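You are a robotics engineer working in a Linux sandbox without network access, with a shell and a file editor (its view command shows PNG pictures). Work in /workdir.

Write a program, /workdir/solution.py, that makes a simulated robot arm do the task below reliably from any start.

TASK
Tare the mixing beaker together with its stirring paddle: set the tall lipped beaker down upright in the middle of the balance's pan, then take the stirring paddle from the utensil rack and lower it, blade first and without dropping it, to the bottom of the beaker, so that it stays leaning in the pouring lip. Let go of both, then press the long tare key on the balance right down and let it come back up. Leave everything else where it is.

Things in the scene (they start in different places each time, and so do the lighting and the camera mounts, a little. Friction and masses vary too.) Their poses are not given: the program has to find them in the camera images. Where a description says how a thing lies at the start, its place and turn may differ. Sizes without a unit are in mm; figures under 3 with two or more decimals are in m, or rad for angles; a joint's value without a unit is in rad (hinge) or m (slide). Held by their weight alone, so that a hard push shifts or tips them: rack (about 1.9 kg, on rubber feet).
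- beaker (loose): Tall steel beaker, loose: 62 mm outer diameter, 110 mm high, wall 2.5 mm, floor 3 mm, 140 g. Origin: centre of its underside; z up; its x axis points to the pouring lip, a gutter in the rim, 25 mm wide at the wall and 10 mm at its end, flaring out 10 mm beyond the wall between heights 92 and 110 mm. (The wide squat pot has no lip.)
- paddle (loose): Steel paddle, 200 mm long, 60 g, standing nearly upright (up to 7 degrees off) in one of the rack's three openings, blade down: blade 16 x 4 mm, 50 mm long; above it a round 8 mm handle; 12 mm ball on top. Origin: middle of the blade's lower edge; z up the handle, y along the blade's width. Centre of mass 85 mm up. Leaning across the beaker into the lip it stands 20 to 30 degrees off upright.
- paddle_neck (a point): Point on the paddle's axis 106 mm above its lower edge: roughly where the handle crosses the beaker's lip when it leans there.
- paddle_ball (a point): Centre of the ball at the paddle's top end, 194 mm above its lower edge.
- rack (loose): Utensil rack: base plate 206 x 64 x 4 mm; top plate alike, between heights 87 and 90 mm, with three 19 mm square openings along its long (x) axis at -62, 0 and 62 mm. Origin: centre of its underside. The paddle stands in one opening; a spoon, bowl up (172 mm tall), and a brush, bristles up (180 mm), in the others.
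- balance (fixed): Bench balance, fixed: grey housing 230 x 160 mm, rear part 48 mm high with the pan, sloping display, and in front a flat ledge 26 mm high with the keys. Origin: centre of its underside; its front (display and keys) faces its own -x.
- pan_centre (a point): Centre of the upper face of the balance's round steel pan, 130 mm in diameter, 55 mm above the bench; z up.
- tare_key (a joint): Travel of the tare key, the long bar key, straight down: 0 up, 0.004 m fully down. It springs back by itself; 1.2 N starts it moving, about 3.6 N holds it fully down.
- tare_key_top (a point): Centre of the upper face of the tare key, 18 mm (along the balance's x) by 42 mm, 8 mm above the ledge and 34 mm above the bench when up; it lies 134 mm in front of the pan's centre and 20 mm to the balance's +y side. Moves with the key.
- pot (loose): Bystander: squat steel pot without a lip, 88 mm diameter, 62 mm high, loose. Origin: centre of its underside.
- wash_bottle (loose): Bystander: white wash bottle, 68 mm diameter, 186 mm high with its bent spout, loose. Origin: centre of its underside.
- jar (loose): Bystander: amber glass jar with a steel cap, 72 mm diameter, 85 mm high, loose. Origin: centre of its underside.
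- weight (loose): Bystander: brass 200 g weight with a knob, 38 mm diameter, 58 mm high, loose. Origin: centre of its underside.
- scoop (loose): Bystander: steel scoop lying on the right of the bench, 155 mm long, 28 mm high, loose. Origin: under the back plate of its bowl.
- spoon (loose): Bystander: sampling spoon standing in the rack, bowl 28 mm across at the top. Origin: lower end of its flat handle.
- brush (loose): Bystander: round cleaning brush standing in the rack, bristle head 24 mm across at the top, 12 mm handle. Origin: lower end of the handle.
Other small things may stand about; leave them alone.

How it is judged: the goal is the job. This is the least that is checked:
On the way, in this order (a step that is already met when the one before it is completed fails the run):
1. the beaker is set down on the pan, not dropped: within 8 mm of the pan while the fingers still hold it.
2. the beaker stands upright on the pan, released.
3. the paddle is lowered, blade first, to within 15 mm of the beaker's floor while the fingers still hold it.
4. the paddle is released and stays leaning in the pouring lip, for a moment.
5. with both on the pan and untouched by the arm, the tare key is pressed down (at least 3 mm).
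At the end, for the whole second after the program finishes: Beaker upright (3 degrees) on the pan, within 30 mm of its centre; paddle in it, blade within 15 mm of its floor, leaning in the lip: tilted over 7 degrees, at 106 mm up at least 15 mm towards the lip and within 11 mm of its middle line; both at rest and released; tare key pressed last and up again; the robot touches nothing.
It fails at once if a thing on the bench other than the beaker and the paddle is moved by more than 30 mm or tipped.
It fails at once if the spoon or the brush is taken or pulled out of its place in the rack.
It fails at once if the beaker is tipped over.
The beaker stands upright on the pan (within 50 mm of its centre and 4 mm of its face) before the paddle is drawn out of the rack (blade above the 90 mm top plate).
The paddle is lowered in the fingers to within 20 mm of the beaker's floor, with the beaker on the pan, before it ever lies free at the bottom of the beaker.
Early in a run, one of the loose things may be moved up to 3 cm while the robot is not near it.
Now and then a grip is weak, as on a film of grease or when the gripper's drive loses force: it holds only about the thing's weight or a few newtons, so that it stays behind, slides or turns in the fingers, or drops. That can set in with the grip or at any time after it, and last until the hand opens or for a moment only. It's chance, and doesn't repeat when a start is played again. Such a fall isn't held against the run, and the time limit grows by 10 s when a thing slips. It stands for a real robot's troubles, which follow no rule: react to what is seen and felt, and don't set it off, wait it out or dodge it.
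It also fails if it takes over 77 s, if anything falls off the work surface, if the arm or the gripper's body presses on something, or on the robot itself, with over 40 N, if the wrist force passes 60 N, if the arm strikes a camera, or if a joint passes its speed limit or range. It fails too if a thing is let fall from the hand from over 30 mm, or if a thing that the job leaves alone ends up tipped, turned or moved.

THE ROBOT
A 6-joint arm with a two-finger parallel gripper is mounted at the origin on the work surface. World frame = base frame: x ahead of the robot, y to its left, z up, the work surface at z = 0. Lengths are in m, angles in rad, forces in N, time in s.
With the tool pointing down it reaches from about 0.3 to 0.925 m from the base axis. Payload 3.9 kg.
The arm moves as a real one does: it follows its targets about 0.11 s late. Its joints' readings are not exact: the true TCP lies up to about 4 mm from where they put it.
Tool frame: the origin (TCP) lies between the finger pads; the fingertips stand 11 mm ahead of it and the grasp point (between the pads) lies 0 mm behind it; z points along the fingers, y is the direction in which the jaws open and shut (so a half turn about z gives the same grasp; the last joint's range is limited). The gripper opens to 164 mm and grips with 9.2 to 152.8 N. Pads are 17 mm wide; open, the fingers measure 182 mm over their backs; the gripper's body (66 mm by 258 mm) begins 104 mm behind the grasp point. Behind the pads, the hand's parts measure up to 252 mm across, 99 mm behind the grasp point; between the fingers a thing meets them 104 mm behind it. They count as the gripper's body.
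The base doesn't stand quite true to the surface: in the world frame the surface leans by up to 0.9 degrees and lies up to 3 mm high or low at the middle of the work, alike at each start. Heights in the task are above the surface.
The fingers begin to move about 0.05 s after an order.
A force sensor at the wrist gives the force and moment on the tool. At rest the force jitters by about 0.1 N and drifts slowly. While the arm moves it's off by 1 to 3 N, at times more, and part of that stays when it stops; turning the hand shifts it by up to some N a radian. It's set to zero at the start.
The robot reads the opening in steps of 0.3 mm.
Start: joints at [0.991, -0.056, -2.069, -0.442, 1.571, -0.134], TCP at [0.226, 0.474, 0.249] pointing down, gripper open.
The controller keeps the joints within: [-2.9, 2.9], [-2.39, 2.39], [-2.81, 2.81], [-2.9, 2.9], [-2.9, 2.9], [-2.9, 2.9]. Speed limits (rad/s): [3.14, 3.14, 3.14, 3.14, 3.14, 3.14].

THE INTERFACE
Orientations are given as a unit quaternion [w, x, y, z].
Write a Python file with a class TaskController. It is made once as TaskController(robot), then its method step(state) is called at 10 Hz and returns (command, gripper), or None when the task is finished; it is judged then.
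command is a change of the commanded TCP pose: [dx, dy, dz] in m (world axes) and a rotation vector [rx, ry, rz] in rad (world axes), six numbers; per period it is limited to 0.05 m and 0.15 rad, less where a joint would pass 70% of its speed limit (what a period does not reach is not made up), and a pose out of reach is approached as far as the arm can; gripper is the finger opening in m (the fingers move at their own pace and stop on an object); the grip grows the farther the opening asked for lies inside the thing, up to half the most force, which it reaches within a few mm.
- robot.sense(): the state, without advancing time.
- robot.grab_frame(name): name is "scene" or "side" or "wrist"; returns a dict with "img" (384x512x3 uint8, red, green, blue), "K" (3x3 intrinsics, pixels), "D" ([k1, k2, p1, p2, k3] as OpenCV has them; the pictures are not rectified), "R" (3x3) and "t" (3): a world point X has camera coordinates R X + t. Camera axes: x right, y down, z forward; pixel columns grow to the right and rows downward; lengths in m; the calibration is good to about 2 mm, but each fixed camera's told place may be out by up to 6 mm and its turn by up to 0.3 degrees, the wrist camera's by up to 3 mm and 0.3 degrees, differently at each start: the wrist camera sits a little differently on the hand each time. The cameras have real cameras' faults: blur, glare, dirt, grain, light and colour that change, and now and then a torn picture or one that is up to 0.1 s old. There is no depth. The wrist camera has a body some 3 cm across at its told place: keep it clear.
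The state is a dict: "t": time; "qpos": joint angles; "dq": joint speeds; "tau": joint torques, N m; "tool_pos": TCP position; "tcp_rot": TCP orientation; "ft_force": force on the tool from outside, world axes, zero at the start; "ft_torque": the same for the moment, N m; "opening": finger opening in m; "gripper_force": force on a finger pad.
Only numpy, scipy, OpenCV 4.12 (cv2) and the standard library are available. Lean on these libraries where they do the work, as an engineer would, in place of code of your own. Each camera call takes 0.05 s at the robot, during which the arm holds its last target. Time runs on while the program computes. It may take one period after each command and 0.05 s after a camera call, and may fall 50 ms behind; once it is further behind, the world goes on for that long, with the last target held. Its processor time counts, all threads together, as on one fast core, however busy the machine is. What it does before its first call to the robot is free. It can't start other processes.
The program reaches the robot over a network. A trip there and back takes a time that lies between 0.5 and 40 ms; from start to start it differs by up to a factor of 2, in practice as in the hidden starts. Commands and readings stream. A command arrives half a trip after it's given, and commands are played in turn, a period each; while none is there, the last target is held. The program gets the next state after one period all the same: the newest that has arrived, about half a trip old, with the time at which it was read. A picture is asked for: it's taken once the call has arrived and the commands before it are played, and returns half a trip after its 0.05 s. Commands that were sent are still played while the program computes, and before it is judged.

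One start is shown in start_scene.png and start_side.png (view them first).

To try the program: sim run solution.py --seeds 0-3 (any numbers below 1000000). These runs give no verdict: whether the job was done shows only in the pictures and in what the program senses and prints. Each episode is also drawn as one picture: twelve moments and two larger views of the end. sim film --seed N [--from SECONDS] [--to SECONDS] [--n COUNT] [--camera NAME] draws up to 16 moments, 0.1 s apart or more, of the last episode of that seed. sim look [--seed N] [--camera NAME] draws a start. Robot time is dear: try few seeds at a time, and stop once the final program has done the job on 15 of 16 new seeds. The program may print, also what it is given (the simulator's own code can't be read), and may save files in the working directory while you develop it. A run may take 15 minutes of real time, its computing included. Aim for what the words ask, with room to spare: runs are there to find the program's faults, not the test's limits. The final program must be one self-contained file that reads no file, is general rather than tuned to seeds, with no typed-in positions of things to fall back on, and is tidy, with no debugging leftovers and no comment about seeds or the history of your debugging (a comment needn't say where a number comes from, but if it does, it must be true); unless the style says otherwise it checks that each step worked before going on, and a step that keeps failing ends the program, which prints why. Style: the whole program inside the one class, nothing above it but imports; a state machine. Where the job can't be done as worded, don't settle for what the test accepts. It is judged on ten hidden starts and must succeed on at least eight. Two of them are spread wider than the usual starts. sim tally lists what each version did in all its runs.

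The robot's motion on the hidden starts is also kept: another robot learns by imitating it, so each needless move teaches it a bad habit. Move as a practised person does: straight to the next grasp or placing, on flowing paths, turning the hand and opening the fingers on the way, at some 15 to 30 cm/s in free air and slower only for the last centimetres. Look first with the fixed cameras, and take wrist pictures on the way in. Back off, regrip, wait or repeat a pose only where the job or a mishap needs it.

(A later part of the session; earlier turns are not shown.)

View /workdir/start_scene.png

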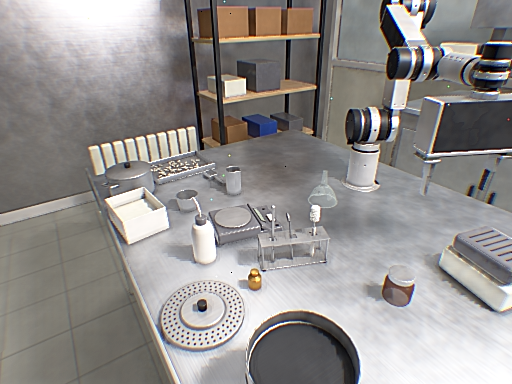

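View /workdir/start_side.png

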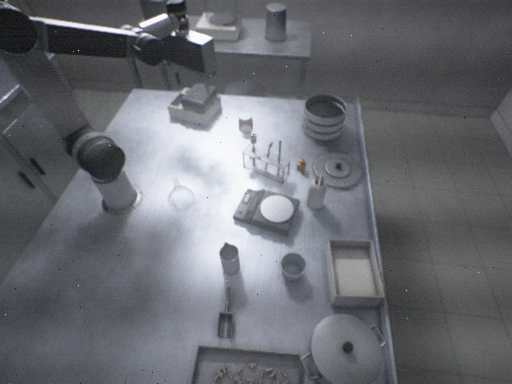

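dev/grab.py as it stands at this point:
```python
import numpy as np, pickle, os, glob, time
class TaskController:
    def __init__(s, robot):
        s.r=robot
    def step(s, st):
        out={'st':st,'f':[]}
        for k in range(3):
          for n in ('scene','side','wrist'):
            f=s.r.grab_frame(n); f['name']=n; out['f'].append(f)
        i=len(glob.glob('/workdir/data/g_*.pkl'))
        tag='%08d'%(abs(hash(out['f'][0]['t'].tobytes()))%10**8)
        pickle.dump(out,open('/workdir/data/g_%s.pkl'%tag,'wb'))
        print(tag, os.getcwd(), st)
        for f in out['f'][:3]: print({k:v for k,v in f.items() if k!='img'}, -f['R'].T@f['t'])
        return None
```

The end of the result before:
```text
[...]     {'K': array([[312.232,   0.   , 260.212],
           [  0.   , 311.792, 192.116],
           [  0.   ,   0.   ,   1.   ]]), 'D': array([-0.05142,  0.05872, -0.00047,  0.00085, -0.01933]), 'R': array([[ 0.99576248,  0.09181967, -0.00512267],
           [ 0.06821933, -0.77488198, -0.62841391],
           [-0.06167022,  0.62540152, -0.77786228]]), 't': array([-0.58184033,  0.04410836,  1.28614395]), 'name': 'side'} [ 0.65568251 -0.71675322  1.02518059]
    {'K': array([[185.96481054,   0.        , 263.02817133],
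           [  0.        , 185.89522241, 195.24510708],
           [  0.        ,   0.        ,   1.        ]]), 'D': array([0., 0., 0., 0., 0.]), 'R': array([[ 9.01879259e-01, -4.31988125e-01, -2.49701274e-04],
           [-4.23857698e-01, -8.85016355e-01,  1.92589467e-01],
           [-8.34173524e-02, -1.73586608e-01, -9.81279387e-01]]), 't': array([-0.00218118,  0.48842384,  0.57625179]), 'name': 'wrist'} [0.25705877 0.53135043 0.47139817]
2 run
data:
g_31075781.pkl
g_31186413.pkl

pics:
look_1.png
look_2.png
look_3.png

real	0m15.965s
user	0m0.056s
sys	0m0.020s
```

```bash
cd /workdir; sed -i '/for f in out\[.f.\]\[:3\]/d; s/print(tag, os.getcwd(), st)/print(tag)/' dev/grab.py; sim run dev/grab.py --seeds 2-23 > dev/grab.log; python3 - <<'E'
import re,os
t=open('/workdir/dev/grab.log').read()
m=re.findall(r'seed (\d+):.*?printed:\s+(\d+)',t,re.S)+[('0','31186413'),('1','31075781')]
for s,g in m: os.rename(f'/workdir/data/g_{g}.pkl',f'/workdir/data/s{int(s):03d}.pkl')
import pickle,cv2,numpy as np
for cam,ci in(('scene',0),('side',1)):
  for p in range(2):
    ims=[]
    for s in range(p*12,p*12+12):
        f=pickle.load(open(f'/workdir/data/s{s:03d}.pkl','rb'))['f'][ci]
        im=f['img'][:,:,::-1].copy(); cv2.putText(im,str(s),(5,20),0,.7,(0,255,255),2); ims.append(im)
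    cv2.imwrite(f'/workdir/pics/m_{cam}{p}.png',np.vstack([np.hstack(ims[i:i+4]) for i in(0,4,8)]))
E
```

View /workdir/pics/m_scene0.png

View /workdir/pics/m_side0.png

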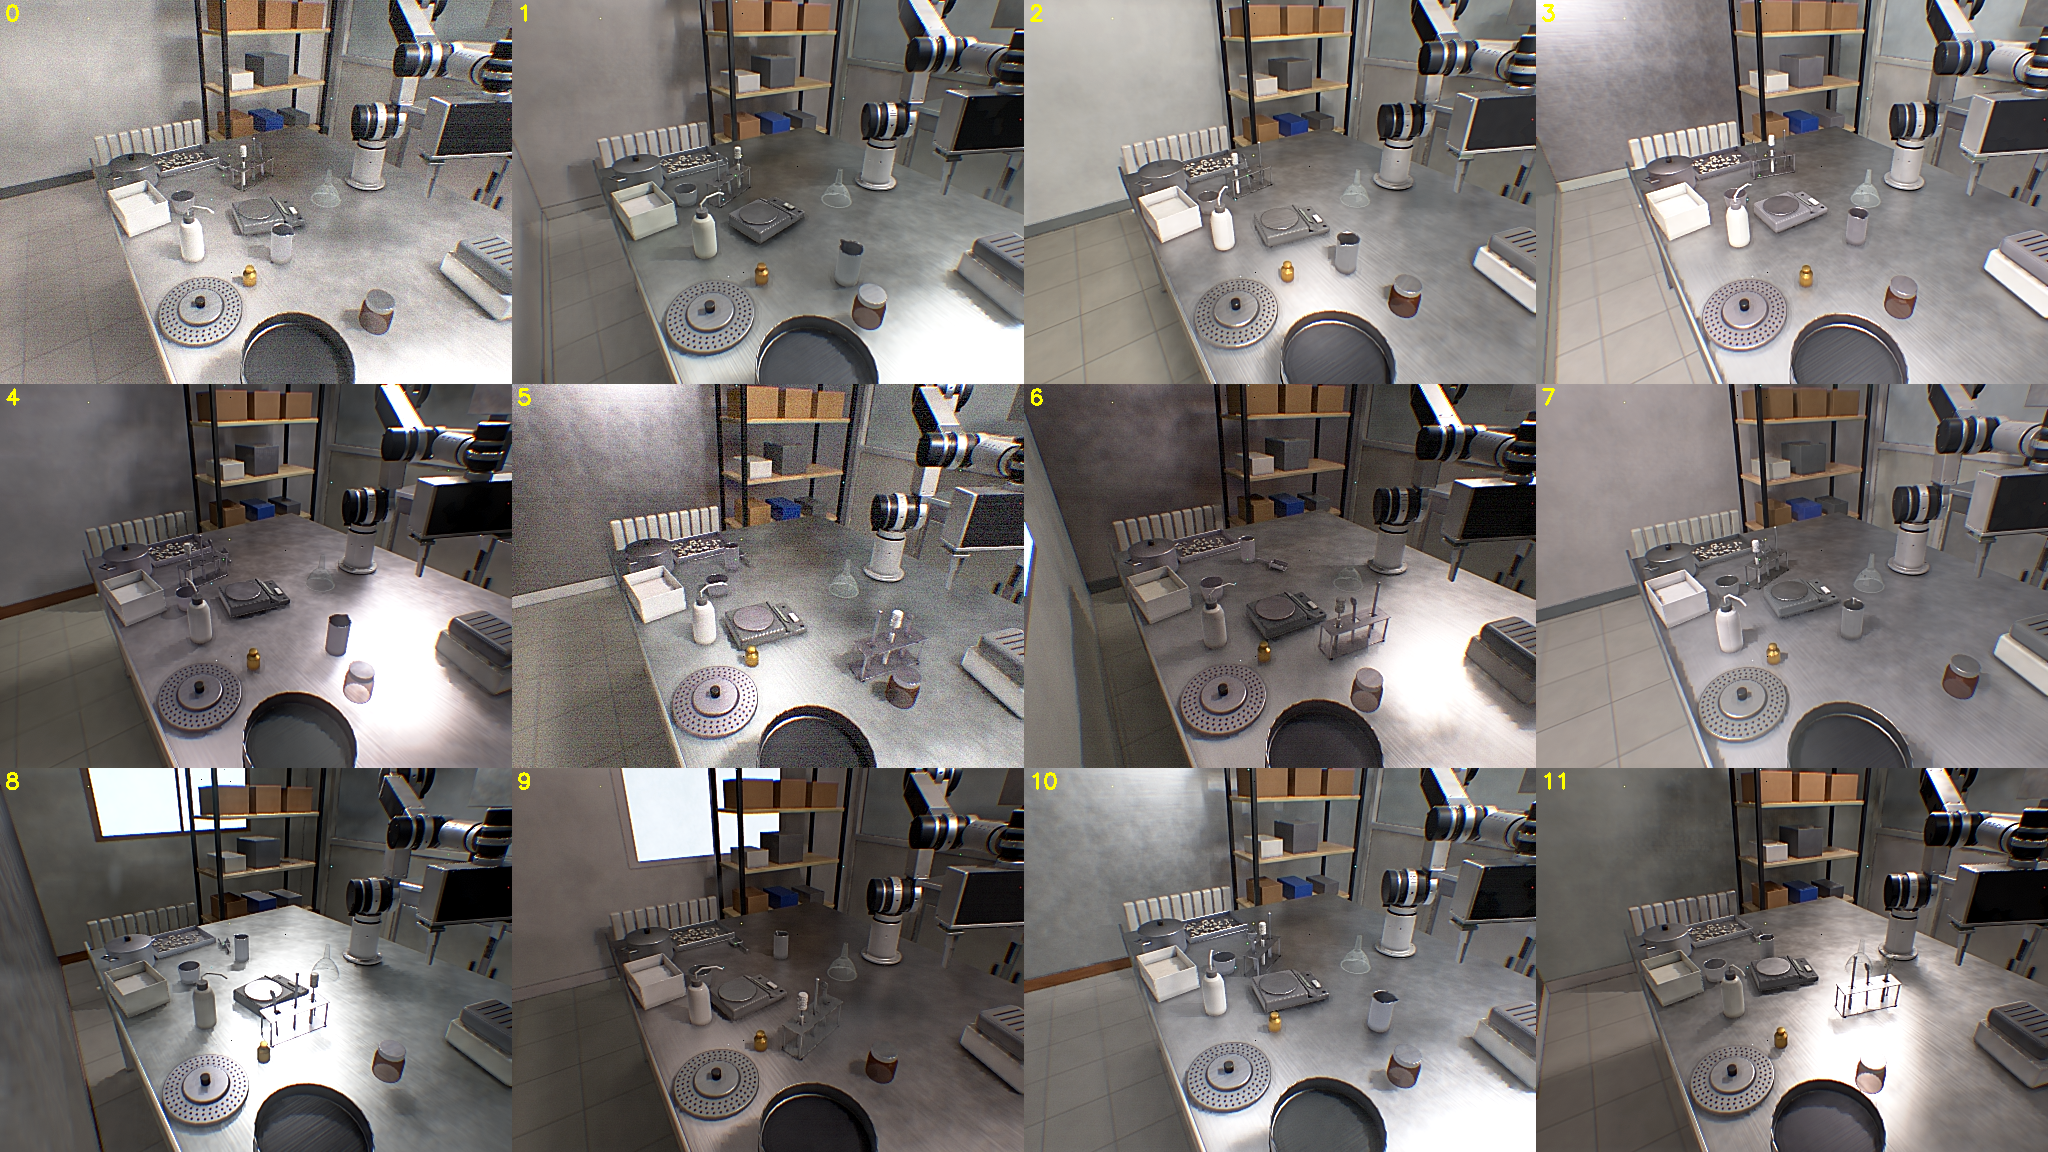

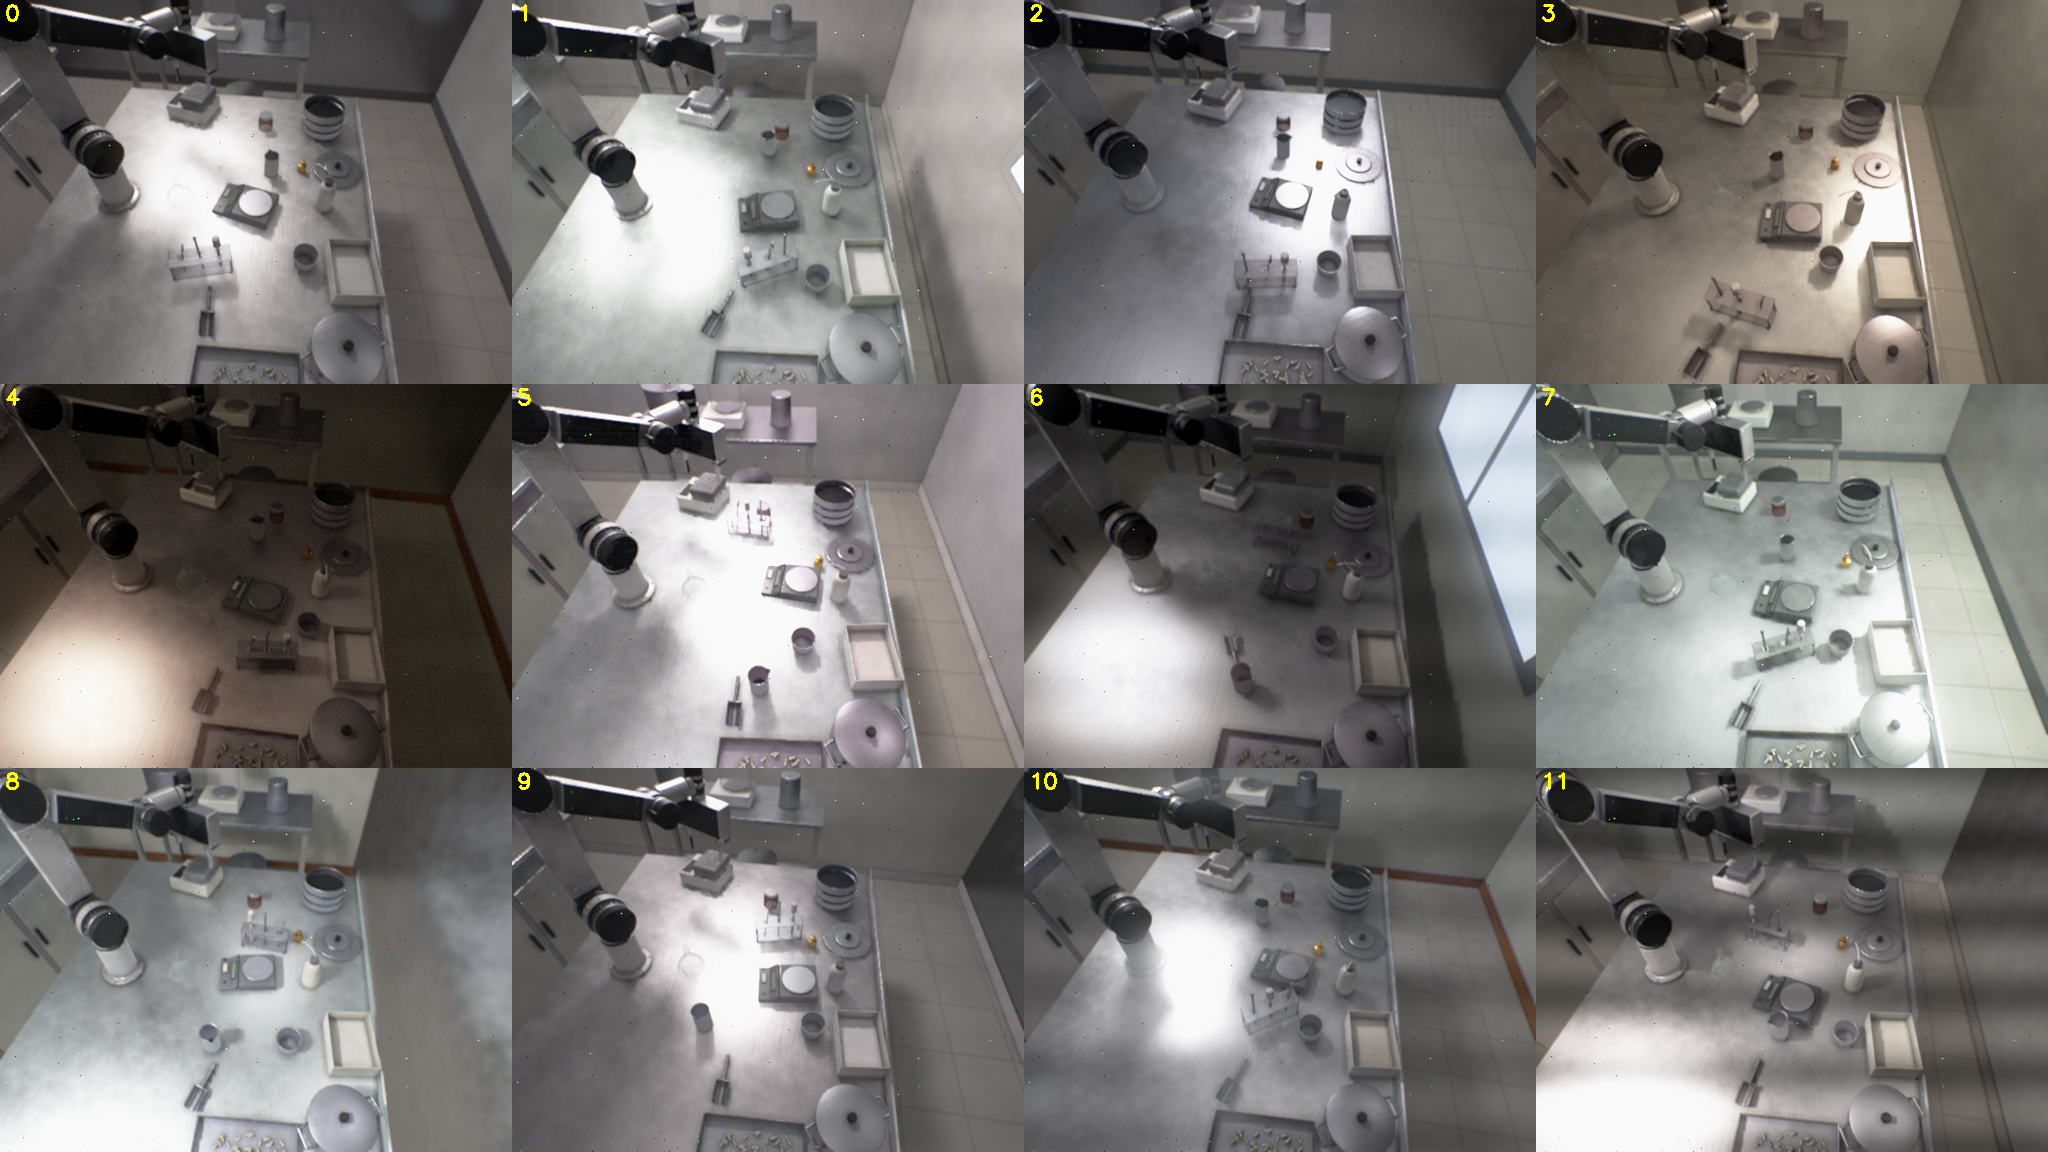

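```bash
cd /workdir; python3 - <<'E'
import pickle,cv2,numpy as np
rows=[]
for s in (8,9,10):
    f=pickle.load(open(f'/workdir/data/s{s:03d}.pkl','rb'))['f']
    a=np.mean([f[i]['img'] for i in(0,3,6)],0).astype(np.uint8)[140:300,170:400,::-1]
    b=np.mean([f[i]['img'] for i in(1,4,7)],0).astype(np.uint8)[125:285,150:380,::-1]
    rows.append(cv2.resize(np.hstack([a,b]),None,fx=4,fy=4,interpolation=cv2.INTER_CUBIC))
cv2.imwrite('pics/z.png',np.vstack(rows))
E
```

View /workdir/pics/z.png

View /workdir/pics/m_side1.png

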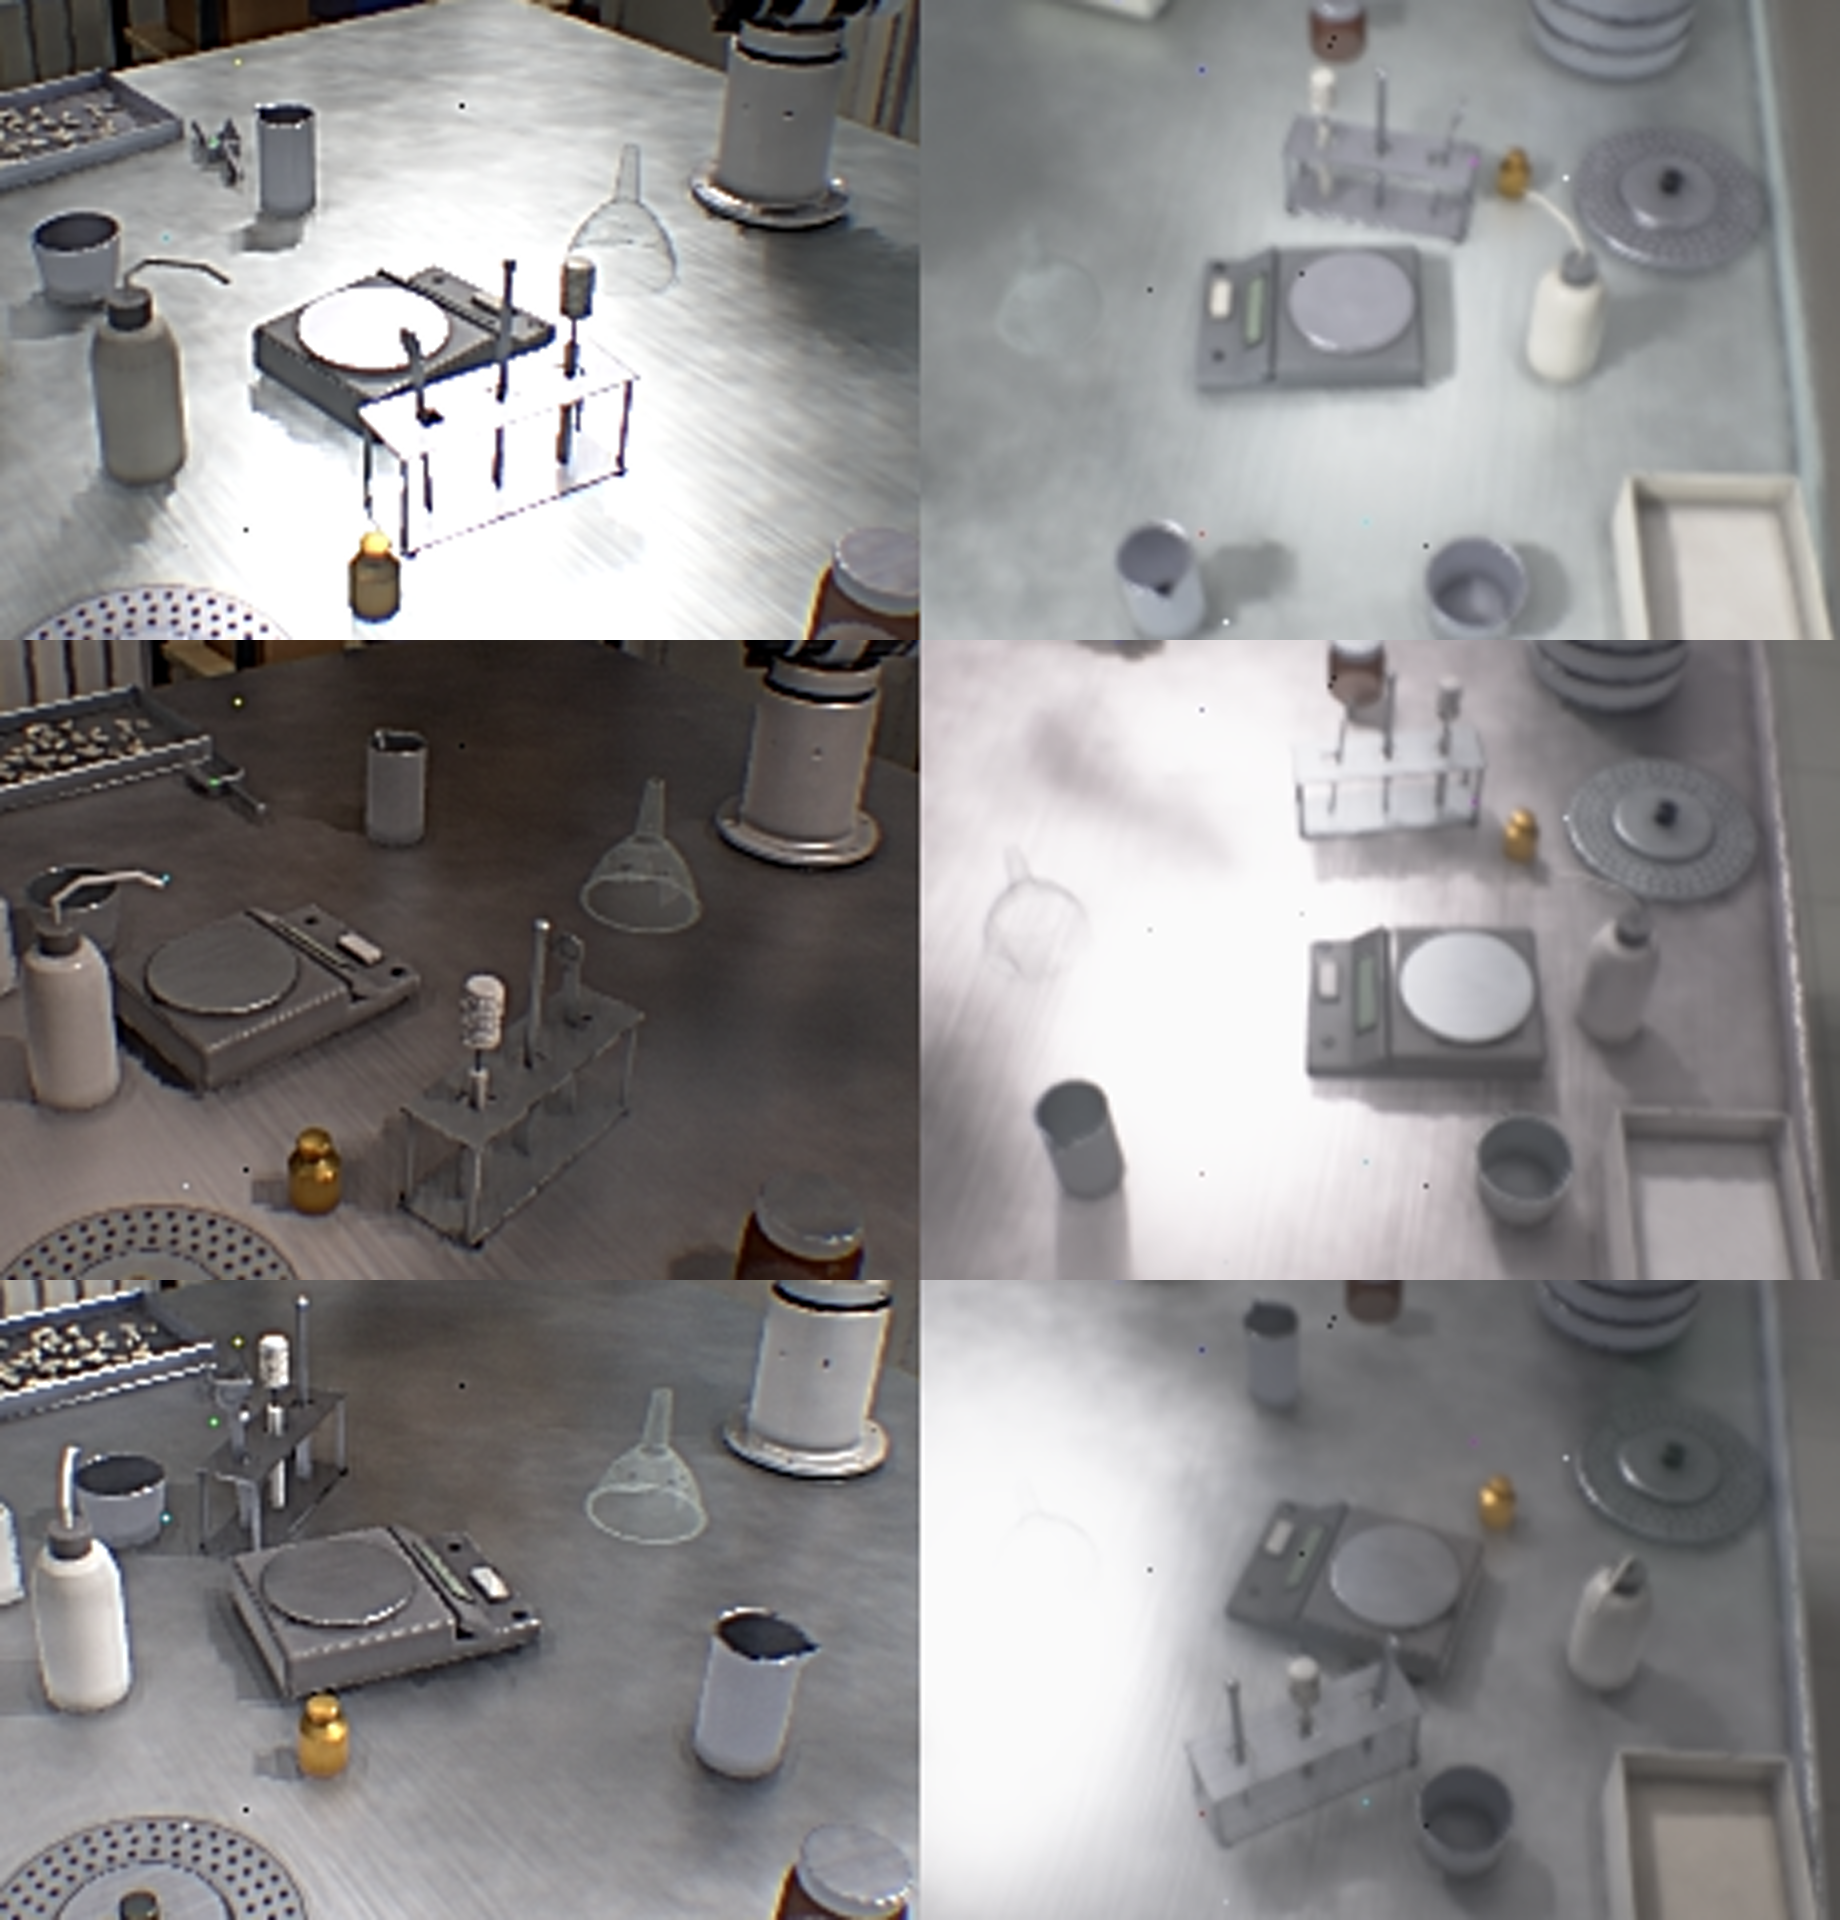

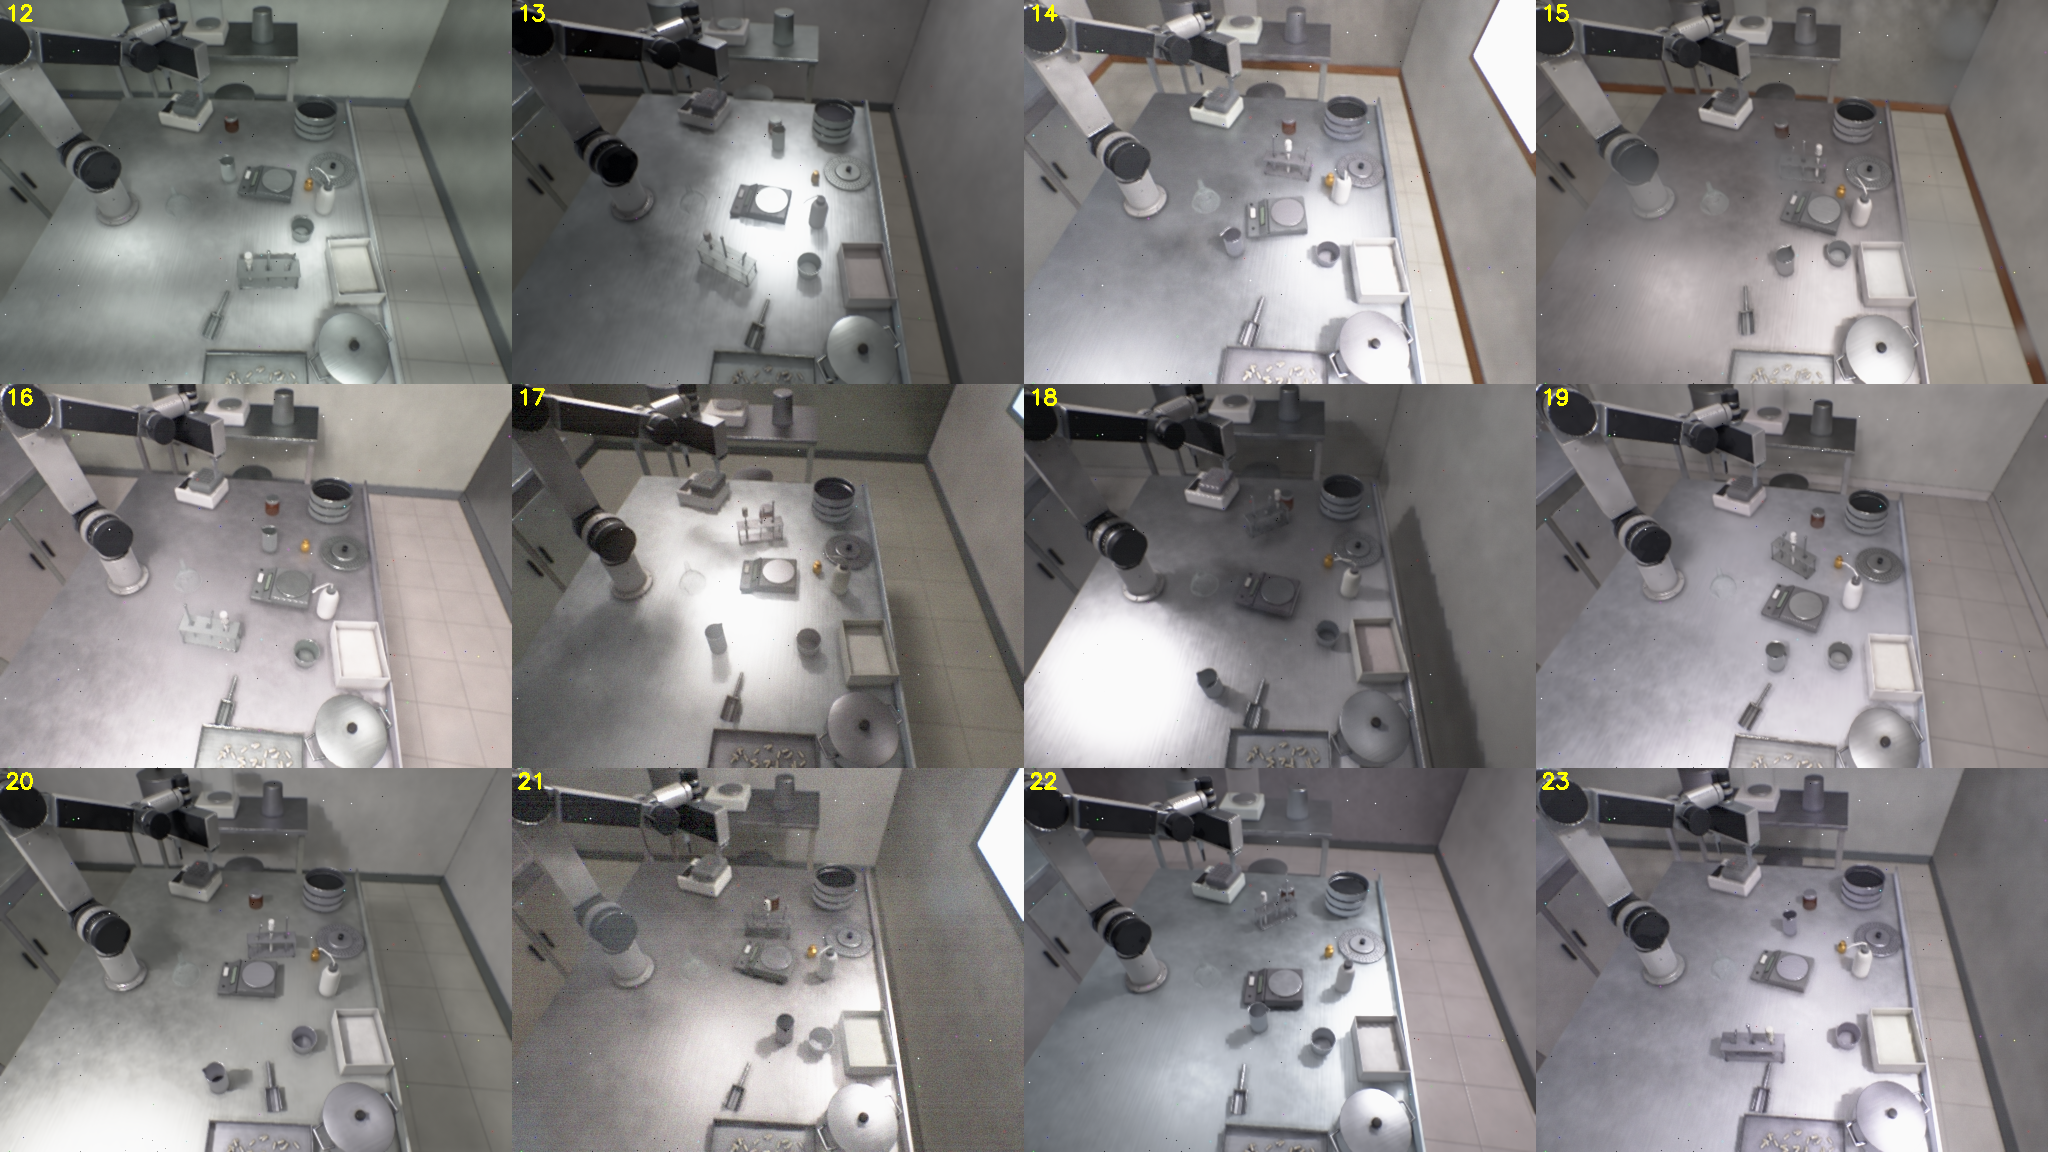

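```bash
cd /workdir; cat > dev/p0.py <<'E'
import numpy as np, cv2, pickle, time
def load(s): return pickle.load(open(f'/workdir/data/s{s:03d}.pkl','rb'))['f']
def view(frames, sig=1.0):
    f=frames[-1]
    img=np.mean([g['img'] for g in frames],0).astype(np.float32)
    med=cv2.medianBlur(img,3)
    mx=cv2.dilate(img,np.array([[1,1,1],[1,0,1],[1,1,1]],np.uint8)); mn=cv2.erode(img,np.array([[1,1,1],[1,0,1],[1,1,1]],np.uint8))
    img=np.clip(img,mn-10,mx+10)
    img=cv2.undistort(img,f['K'],f['D'])
    g=np.log(img.mean(2)+20)
    g=cv2.GaussianBlur(g,(0,0),0.6)
    gx=cv2.Scharr(g,cv2.CV_32F,1,0)/32; gy=cv2.Scharr(g,cv2.CV_32F,0,1)/32
    J=np.dstack([gx*gx-gy*gy,2*gx*gy,gx*gx+gy*gy])
    J=cv2.GaussianBlur(J,(0,0),0.8)
    e=3*np.median(J[...,2])+0.008**2
    F=J[...,:2]/(J[...,2:]+e)
    return dict(img=img,K=f['K'],R=f['R'],t=f['t'],F=F,Fc=cv2.GaussianBlur(F,(0,0),1.3),g=g)
def seg(a,b,n=(0,0,0),r=0,step=.012):
    a=np.array(a,float)/1e3;b=np.array(b,float)/1e3;L=np.linalg.norm(b-a);k=max(1,round(L/step))
    return [[*(a+(b-a)*(i+.5)/k),*((b-a)/L),*n,r/1e3] for i in range(k)]
def ring(r,z,k,face=False):
    return [[r/1e3*np.cos(a),r/1e3*np.sin(a),z/1e3,-np.sin(a),np.cos(a),0,face*np.cos(a),face*np.sin(a),0,0] for a in np.arange(k)*2*np.pi/k]
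def rect(x0,x1,y0,y1,z,face=0,step=.012):
    return seg((x0,y0,z),(x1,y0,z),(0,-face,0),0,step)+seg((x0,y1,z),(x1,y1,z),(0,face,0),0,step)+seg((x0,y0,z),(x0,y1,z),(-face,0,0),0,step)+seg((x1,y0,z),(x1,y1,z),(face,0,0),0,step)
def rod(a,b,r,step=.012): return seg(a,b,r=r,step=step)+seg(a,b,r=-r,step=step)
def Rz(a): c,s=np.cos(a),np.sin(a); return np.array([[c,-s,0],[s,c,0],[0,0,1]])
def proj(m,R,T,v):
    Q=(v['R']@R).astype(np.float32); m=np.asarray(m,np.float32)
    P=m[:,:3]@Q.T; t=m[:,3:6]@Q.T; n=m[:,6:9]@Q.T; o=(T@v['R'].T+v['t']).astype(np.float32)
    x,y,z=(o[:,i,None]+P[:,i] for i in range(3))
    w=(x*n[:,0]+y*n[:,1]+z*n[:,2])<=0
    x/=z;y/=z
    dx=t[:,0]-x*t[:,2];dy=t[:,1]-y*t[:,2];d=1/np.sqrt(dx*dx+dy*dy+1e-9);dx*=d;dy*=d
    if m[:,9].any():
        k=m[:,9]/z*np.sqrt(1+(x*dy-y*dx)**2); x=x-k*dy;y=y+k*dx
    K=v['K'].astype(np.float32)
    return x*K[0,0]+K[0,2],y*K[1,1]+K[1,2],dx,dy,w
def score(m,R,T,v,key='F'):
    out=[]
    for i in range(0,len(T),600):
        u,vv,dx,dy,w=proj(m,R,T[i:i+600],v)
        f=cv2.remap(v[key],u,vv,cv2.INTER_LINEAR)
        s=f[...,0]*(dy*dy-dx*dx)-2*f[...,1]*dx*dy
        out.append((s*w).sum(1)/w.sum(1))
    return np.concatenate(out)
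def draw(im,m,R,T,v,col,sc=1):
    u,vv,dx,dy,w=proj(m,R,np.array([T]),v)
    for a,b,c in zip(u[0],vv[0],w[0]):
        if c: cv2.circle(im,(int((a+.5)*sc),int((b+.5)*sc)),1,col,-1)
def rectify(v,R,T,z,half=(.17,.12),res=.0005):
    xs,ys=np.meshgrid(np.arange(-half[0],half[0],res),-np.arange(-half[1],half[1],res))
    P=np.dstack([xs,ys,xs*0+z])@R.T+T; c=(P@v['R'].T+v['t'])@v['K'].T
    return cv2.remap(v['img'],(c[...,0]/c[...,2]).astype(np.float32),(c[...,1]/c[...,2]).astype(np.float32),cv2.INTER_CUBIC)
def grid(step,x=(.28,.85),y=(-.55,.55)):
    a,b=np.meshgrid(np.arange(*x,step),np.arange(*y,step)); return np.c_[a.ravel(),b.ravel(),0*a.ravel()]
def peaks(T,s,k,d):
    out=[];s=s.copy()
    for _ in range(k):
        i=s.argmax(); out.append(i); s[np.hypot(*(T[:,:2]-T[i,:2]).T)<d]=-9
    return out
BEAKER=ring(30,110,20)+rod((0,0,5),(0,0,105),31)+ring(31,0,16,True)
PAN=ring(65,55,30)
BAL=PAN+rect(-143,-125,-1,41,34)+seg((-70,80,48),(78,80,48))+seg((-70,-80,48),(78,-80,48))+seg((78,-80,48),(78,80,48))+rect(-152,78,-80,80,3,1)+seg((-152,-80,26),(-152,80,26))
RACK=rect(-103,103,-32,32,89,0,.02)+rect(-103,103,-32,32,3,1,.02)+sum([seg((x,y,5),(x,y,85),step=.02) for x in(-99,99) for y in(-28,28)],[])+sum([seg((x,0,95),(x,0,170),step=.02) for x in(-62,0,62)],[])
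def fine(m,p,vs,yaw=True):
    best=(-9,)
    d=grid(.002,(-.008,.0081),(-.008,.0081))
    for a in (p[2]+np.radians(np.arange(-6,7,2)) if yaw else [0]):
        T=d+[p[0],p[1],0]; s=[score(m,Rz(a),T,v).reshape(9,9) for v in vs]
        tot=sum(.7*cv2.dilate(x,np.ones((5,5)))+.3*x for x in s).ravel()/len(vs); i=tot.argmax()
        if tot[i]>best[0]: best=(tot[i],T[i,0],T[i,1],a)
    return best
def find(m,vs,step,yaws,T=None):
    if T is None: T=grid(step)
    S=np.array([sum(score(m,Rz(a),T,v,'Fc') for v in vs) for a in yaws])
    c=[fine(m,(*T[i,:2],yaws[S[:,i].argmax()]),vs,len(yaws)>1) for i in peaks(T,S.max(0),6,.025)]
    return sorted(c,reverse=True)
if __name__=='__main__':
    ims=[];res={}
    for s in range(24):
        f=load(s); t0=time.time(); vs=[view(f[0::3]),view(f[1::3])]
        b=find(BEAKER,vs,.007,[0]); t1=time.time()
        pn=find(PAN,vs,.007,[0])
        T=np.vstack([grid(.004,(-.004,.0041),(-.004,.0041))+[p[1],p[2],0] for p in pn])
        ba=find(BAL,vs,0,np.radians(np.arange(0,360,5)),T); t2=time.time()
        r=find(RACK,vs,.01,np.radians(np.arange(-90,90,7.5))); t3=time.time()
        fmt=lambda c:'%.2f/%.2f (%.3f %.3f %4.0f)'%(c[0][0],next((k[0] for k in c if np.hypot(k[1]-c[0][1],k[2]-c[0][2])>.03),0),c[0][1],c[0][2],np.degrees(c[0][3]))
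        print(s,fmt(b),fmt(ba),fmt(r),'%.2f %.2f %.2f'%(t1-t0,t2-t1,t3-t2))
        res[s]=(b[0],ba[0],r[0])
        v=vs[1]; im=cv2.resize(np.clip(v['img']*130/v['img'][120:320,160:350].mean(),0,255)[...,::-1].astype(np.uint8),None,fx=2,fy=2)
        for m,c in zip((BEAKER,BAL,RACK),res[s]): draw(im,m,Rz(c[3]),[c[1],c[2],0],v,(0,0,255),2)
        ims.append(im[200:680,330:670])
    cv2.imwrite('pics/z.png',np.vstack([np.hstack(ims[i:i+6]) for i in range(0,24,6)]))
    pickle.dump(res,open('data/coarse.pk','wb'))
E
OMP_NUM_THREADS=1 python3 dev/p0.py
```

View /workdir/pics/z.png

```text
0 0.70/0.39 (0.607 0.213    0) 0.74/0.21 (0.563 0.005  347) 0.41/0.26 (0.416 -0.272   15) 0.31 0.45 2.09
1 0.52/0.48 (0.534 0.355    0) 0.71/0.29 (0.603 0.008   13) 0.40/0.30 (0.588 -0.242   24) 0.13 0.20 0.97
2 0.78/0.66 (0.558 0.304    0) 0.75/0.31 (0.621 0.040  348) 0.38/0.36 (0.568 -0.300    7) 0.13 0.21 1.05
3 0.71/0.67 (0.469 0.197    0) 0.77/0.00 (0.600 -0.055    3) 0.43/0.42 (0.758 -0.084   68) 0.13 0.28 1.03
4 0.75/0.47 (0.485 0.339    0) 0.69/0.21 (0.577 -0.039  348) 0.39/0.23 (0.626 -0.280    7) 0.13 0.19 1.03
5 0.64/0.44 (0.564 -0.363    0) 0.70/0.31 (0.684 0.073  353) 0.30/0.29 (0.434 0.386  -12) 0.12 0.21 1.13
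6 0.65/0.44 (0.499 -0.375    0) 0.68/0.29 (0.625 0.068  357) 0.42/0.27 (0.494 0.292   -3) 0.20 0.30 1.24
7 0.64/0.48 (0.506 0.215    0) 0.68/0.23 (0.572 -0.039  352) 0.43/0.23 (0.542 -0.262   22) 0.13 0.20 1.08
8 0.69/0.53 (0.450 -0.296    0) 0.64/0.29 (0.569 0.034    8) 0.47/0.23 (0.578 0.212   -6) 0.12 0.20 1.05
9 0.77/0.44 (0.378 -0.226    0) 0.72/0.26 (0.693 -0.006    7) 0.38/0.29 (0.588 0.264   15) 0.13 0.23 1.05
10 0.65/0.42 (0.436 0.330    0) 0.67/0.00 (0.618 0.045  350) 0.43/0.27 (0.564 -0.168   36) 0.13 0.19 1.11
11 0.48/0.46 (0.534 -0.235    0) 0.72/0.24 (0.577 -0.098  347) 0.45/0.27 (0.400 0.214  -15) 0.13 0.20 1.09
12 0.62/0.55 (0.438 0.201    0) 0.76/0.29 (0.649 0.157  352) 0.50/0.35 (0.638 -0.266    3) 0.13 0.19 1.02
13 0.69/0.62 (0.567 0.416    0) 0.75/0.19 (0.572 0.047  353) 0.46/0.31 (0.450 -0.234  -24) 0.12 0.19 1.02
14 0.61/0.43 (0.422 -0.188    0) 0.69/0.20 (0.596 -0.030   10) 0.37/0.26 (0.578 0.226   -6) 0.13 0.20 0.96
15 0.63/0.54 (0.583 -0.231    0) 0.64/0.39 (0.701 0.008  347) 0.36/0.25 (0.606 0.232   -4) 0.13 0.21 1.00
16 0.68/0.63 (0.569 0.264    0) 0.62/0.30 (0.691 0.036  355) 0.40/0.36 (0.424 -0.222    0) 0.12 0.21 1.55
17 0.70/0.43 (0.420 -0.247    0) 0.75/0.30 (0.602 0.086    2) 0.44/0.26 (0.498 0.328   15) 0.20 0.35 1.64
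18 0.73/0.51 (0.385 -0.394    0) 0.62/0.31 (0.565 -0.011  348) 0.37/0.29 (0.478 0.412   30) 0.13 0.23 1.35
19 0.65/0.59 (0.539 -0.270    0) 0.77/0.23 (0.605 -0.039  348) 0.52/0.35 (0.516 0.212  -28) 0.14 0.22 1.51
20 0.72/0.55 (0.469 -0.413    0) 0.62/0.30 (0.553 0.008    2) 0.47/0.24 (0.594 0.176    7) 0.25 0.43 1.57
21 0.66/0.42 (0.646 -0.232    0) 0.54/0.23 (0.586 0.090  347) 0.32/0.21 (0.530 0.282    0) 0.21 0.38 1.53
22 0.66/0.56 (0.504 -0.172    0) 0.66/0.19 (0.578 -0.002    3) 0.36/0.31 (0.490 0.420   38) 0.22 0.36 2.27
23 0.67/0.47 (0.494 0.278    0) 0.73/0.31 (0.535 0.031  350) 0.50/0.24 (0.450 -0.322    6) 0.28 0.46 2.07
```

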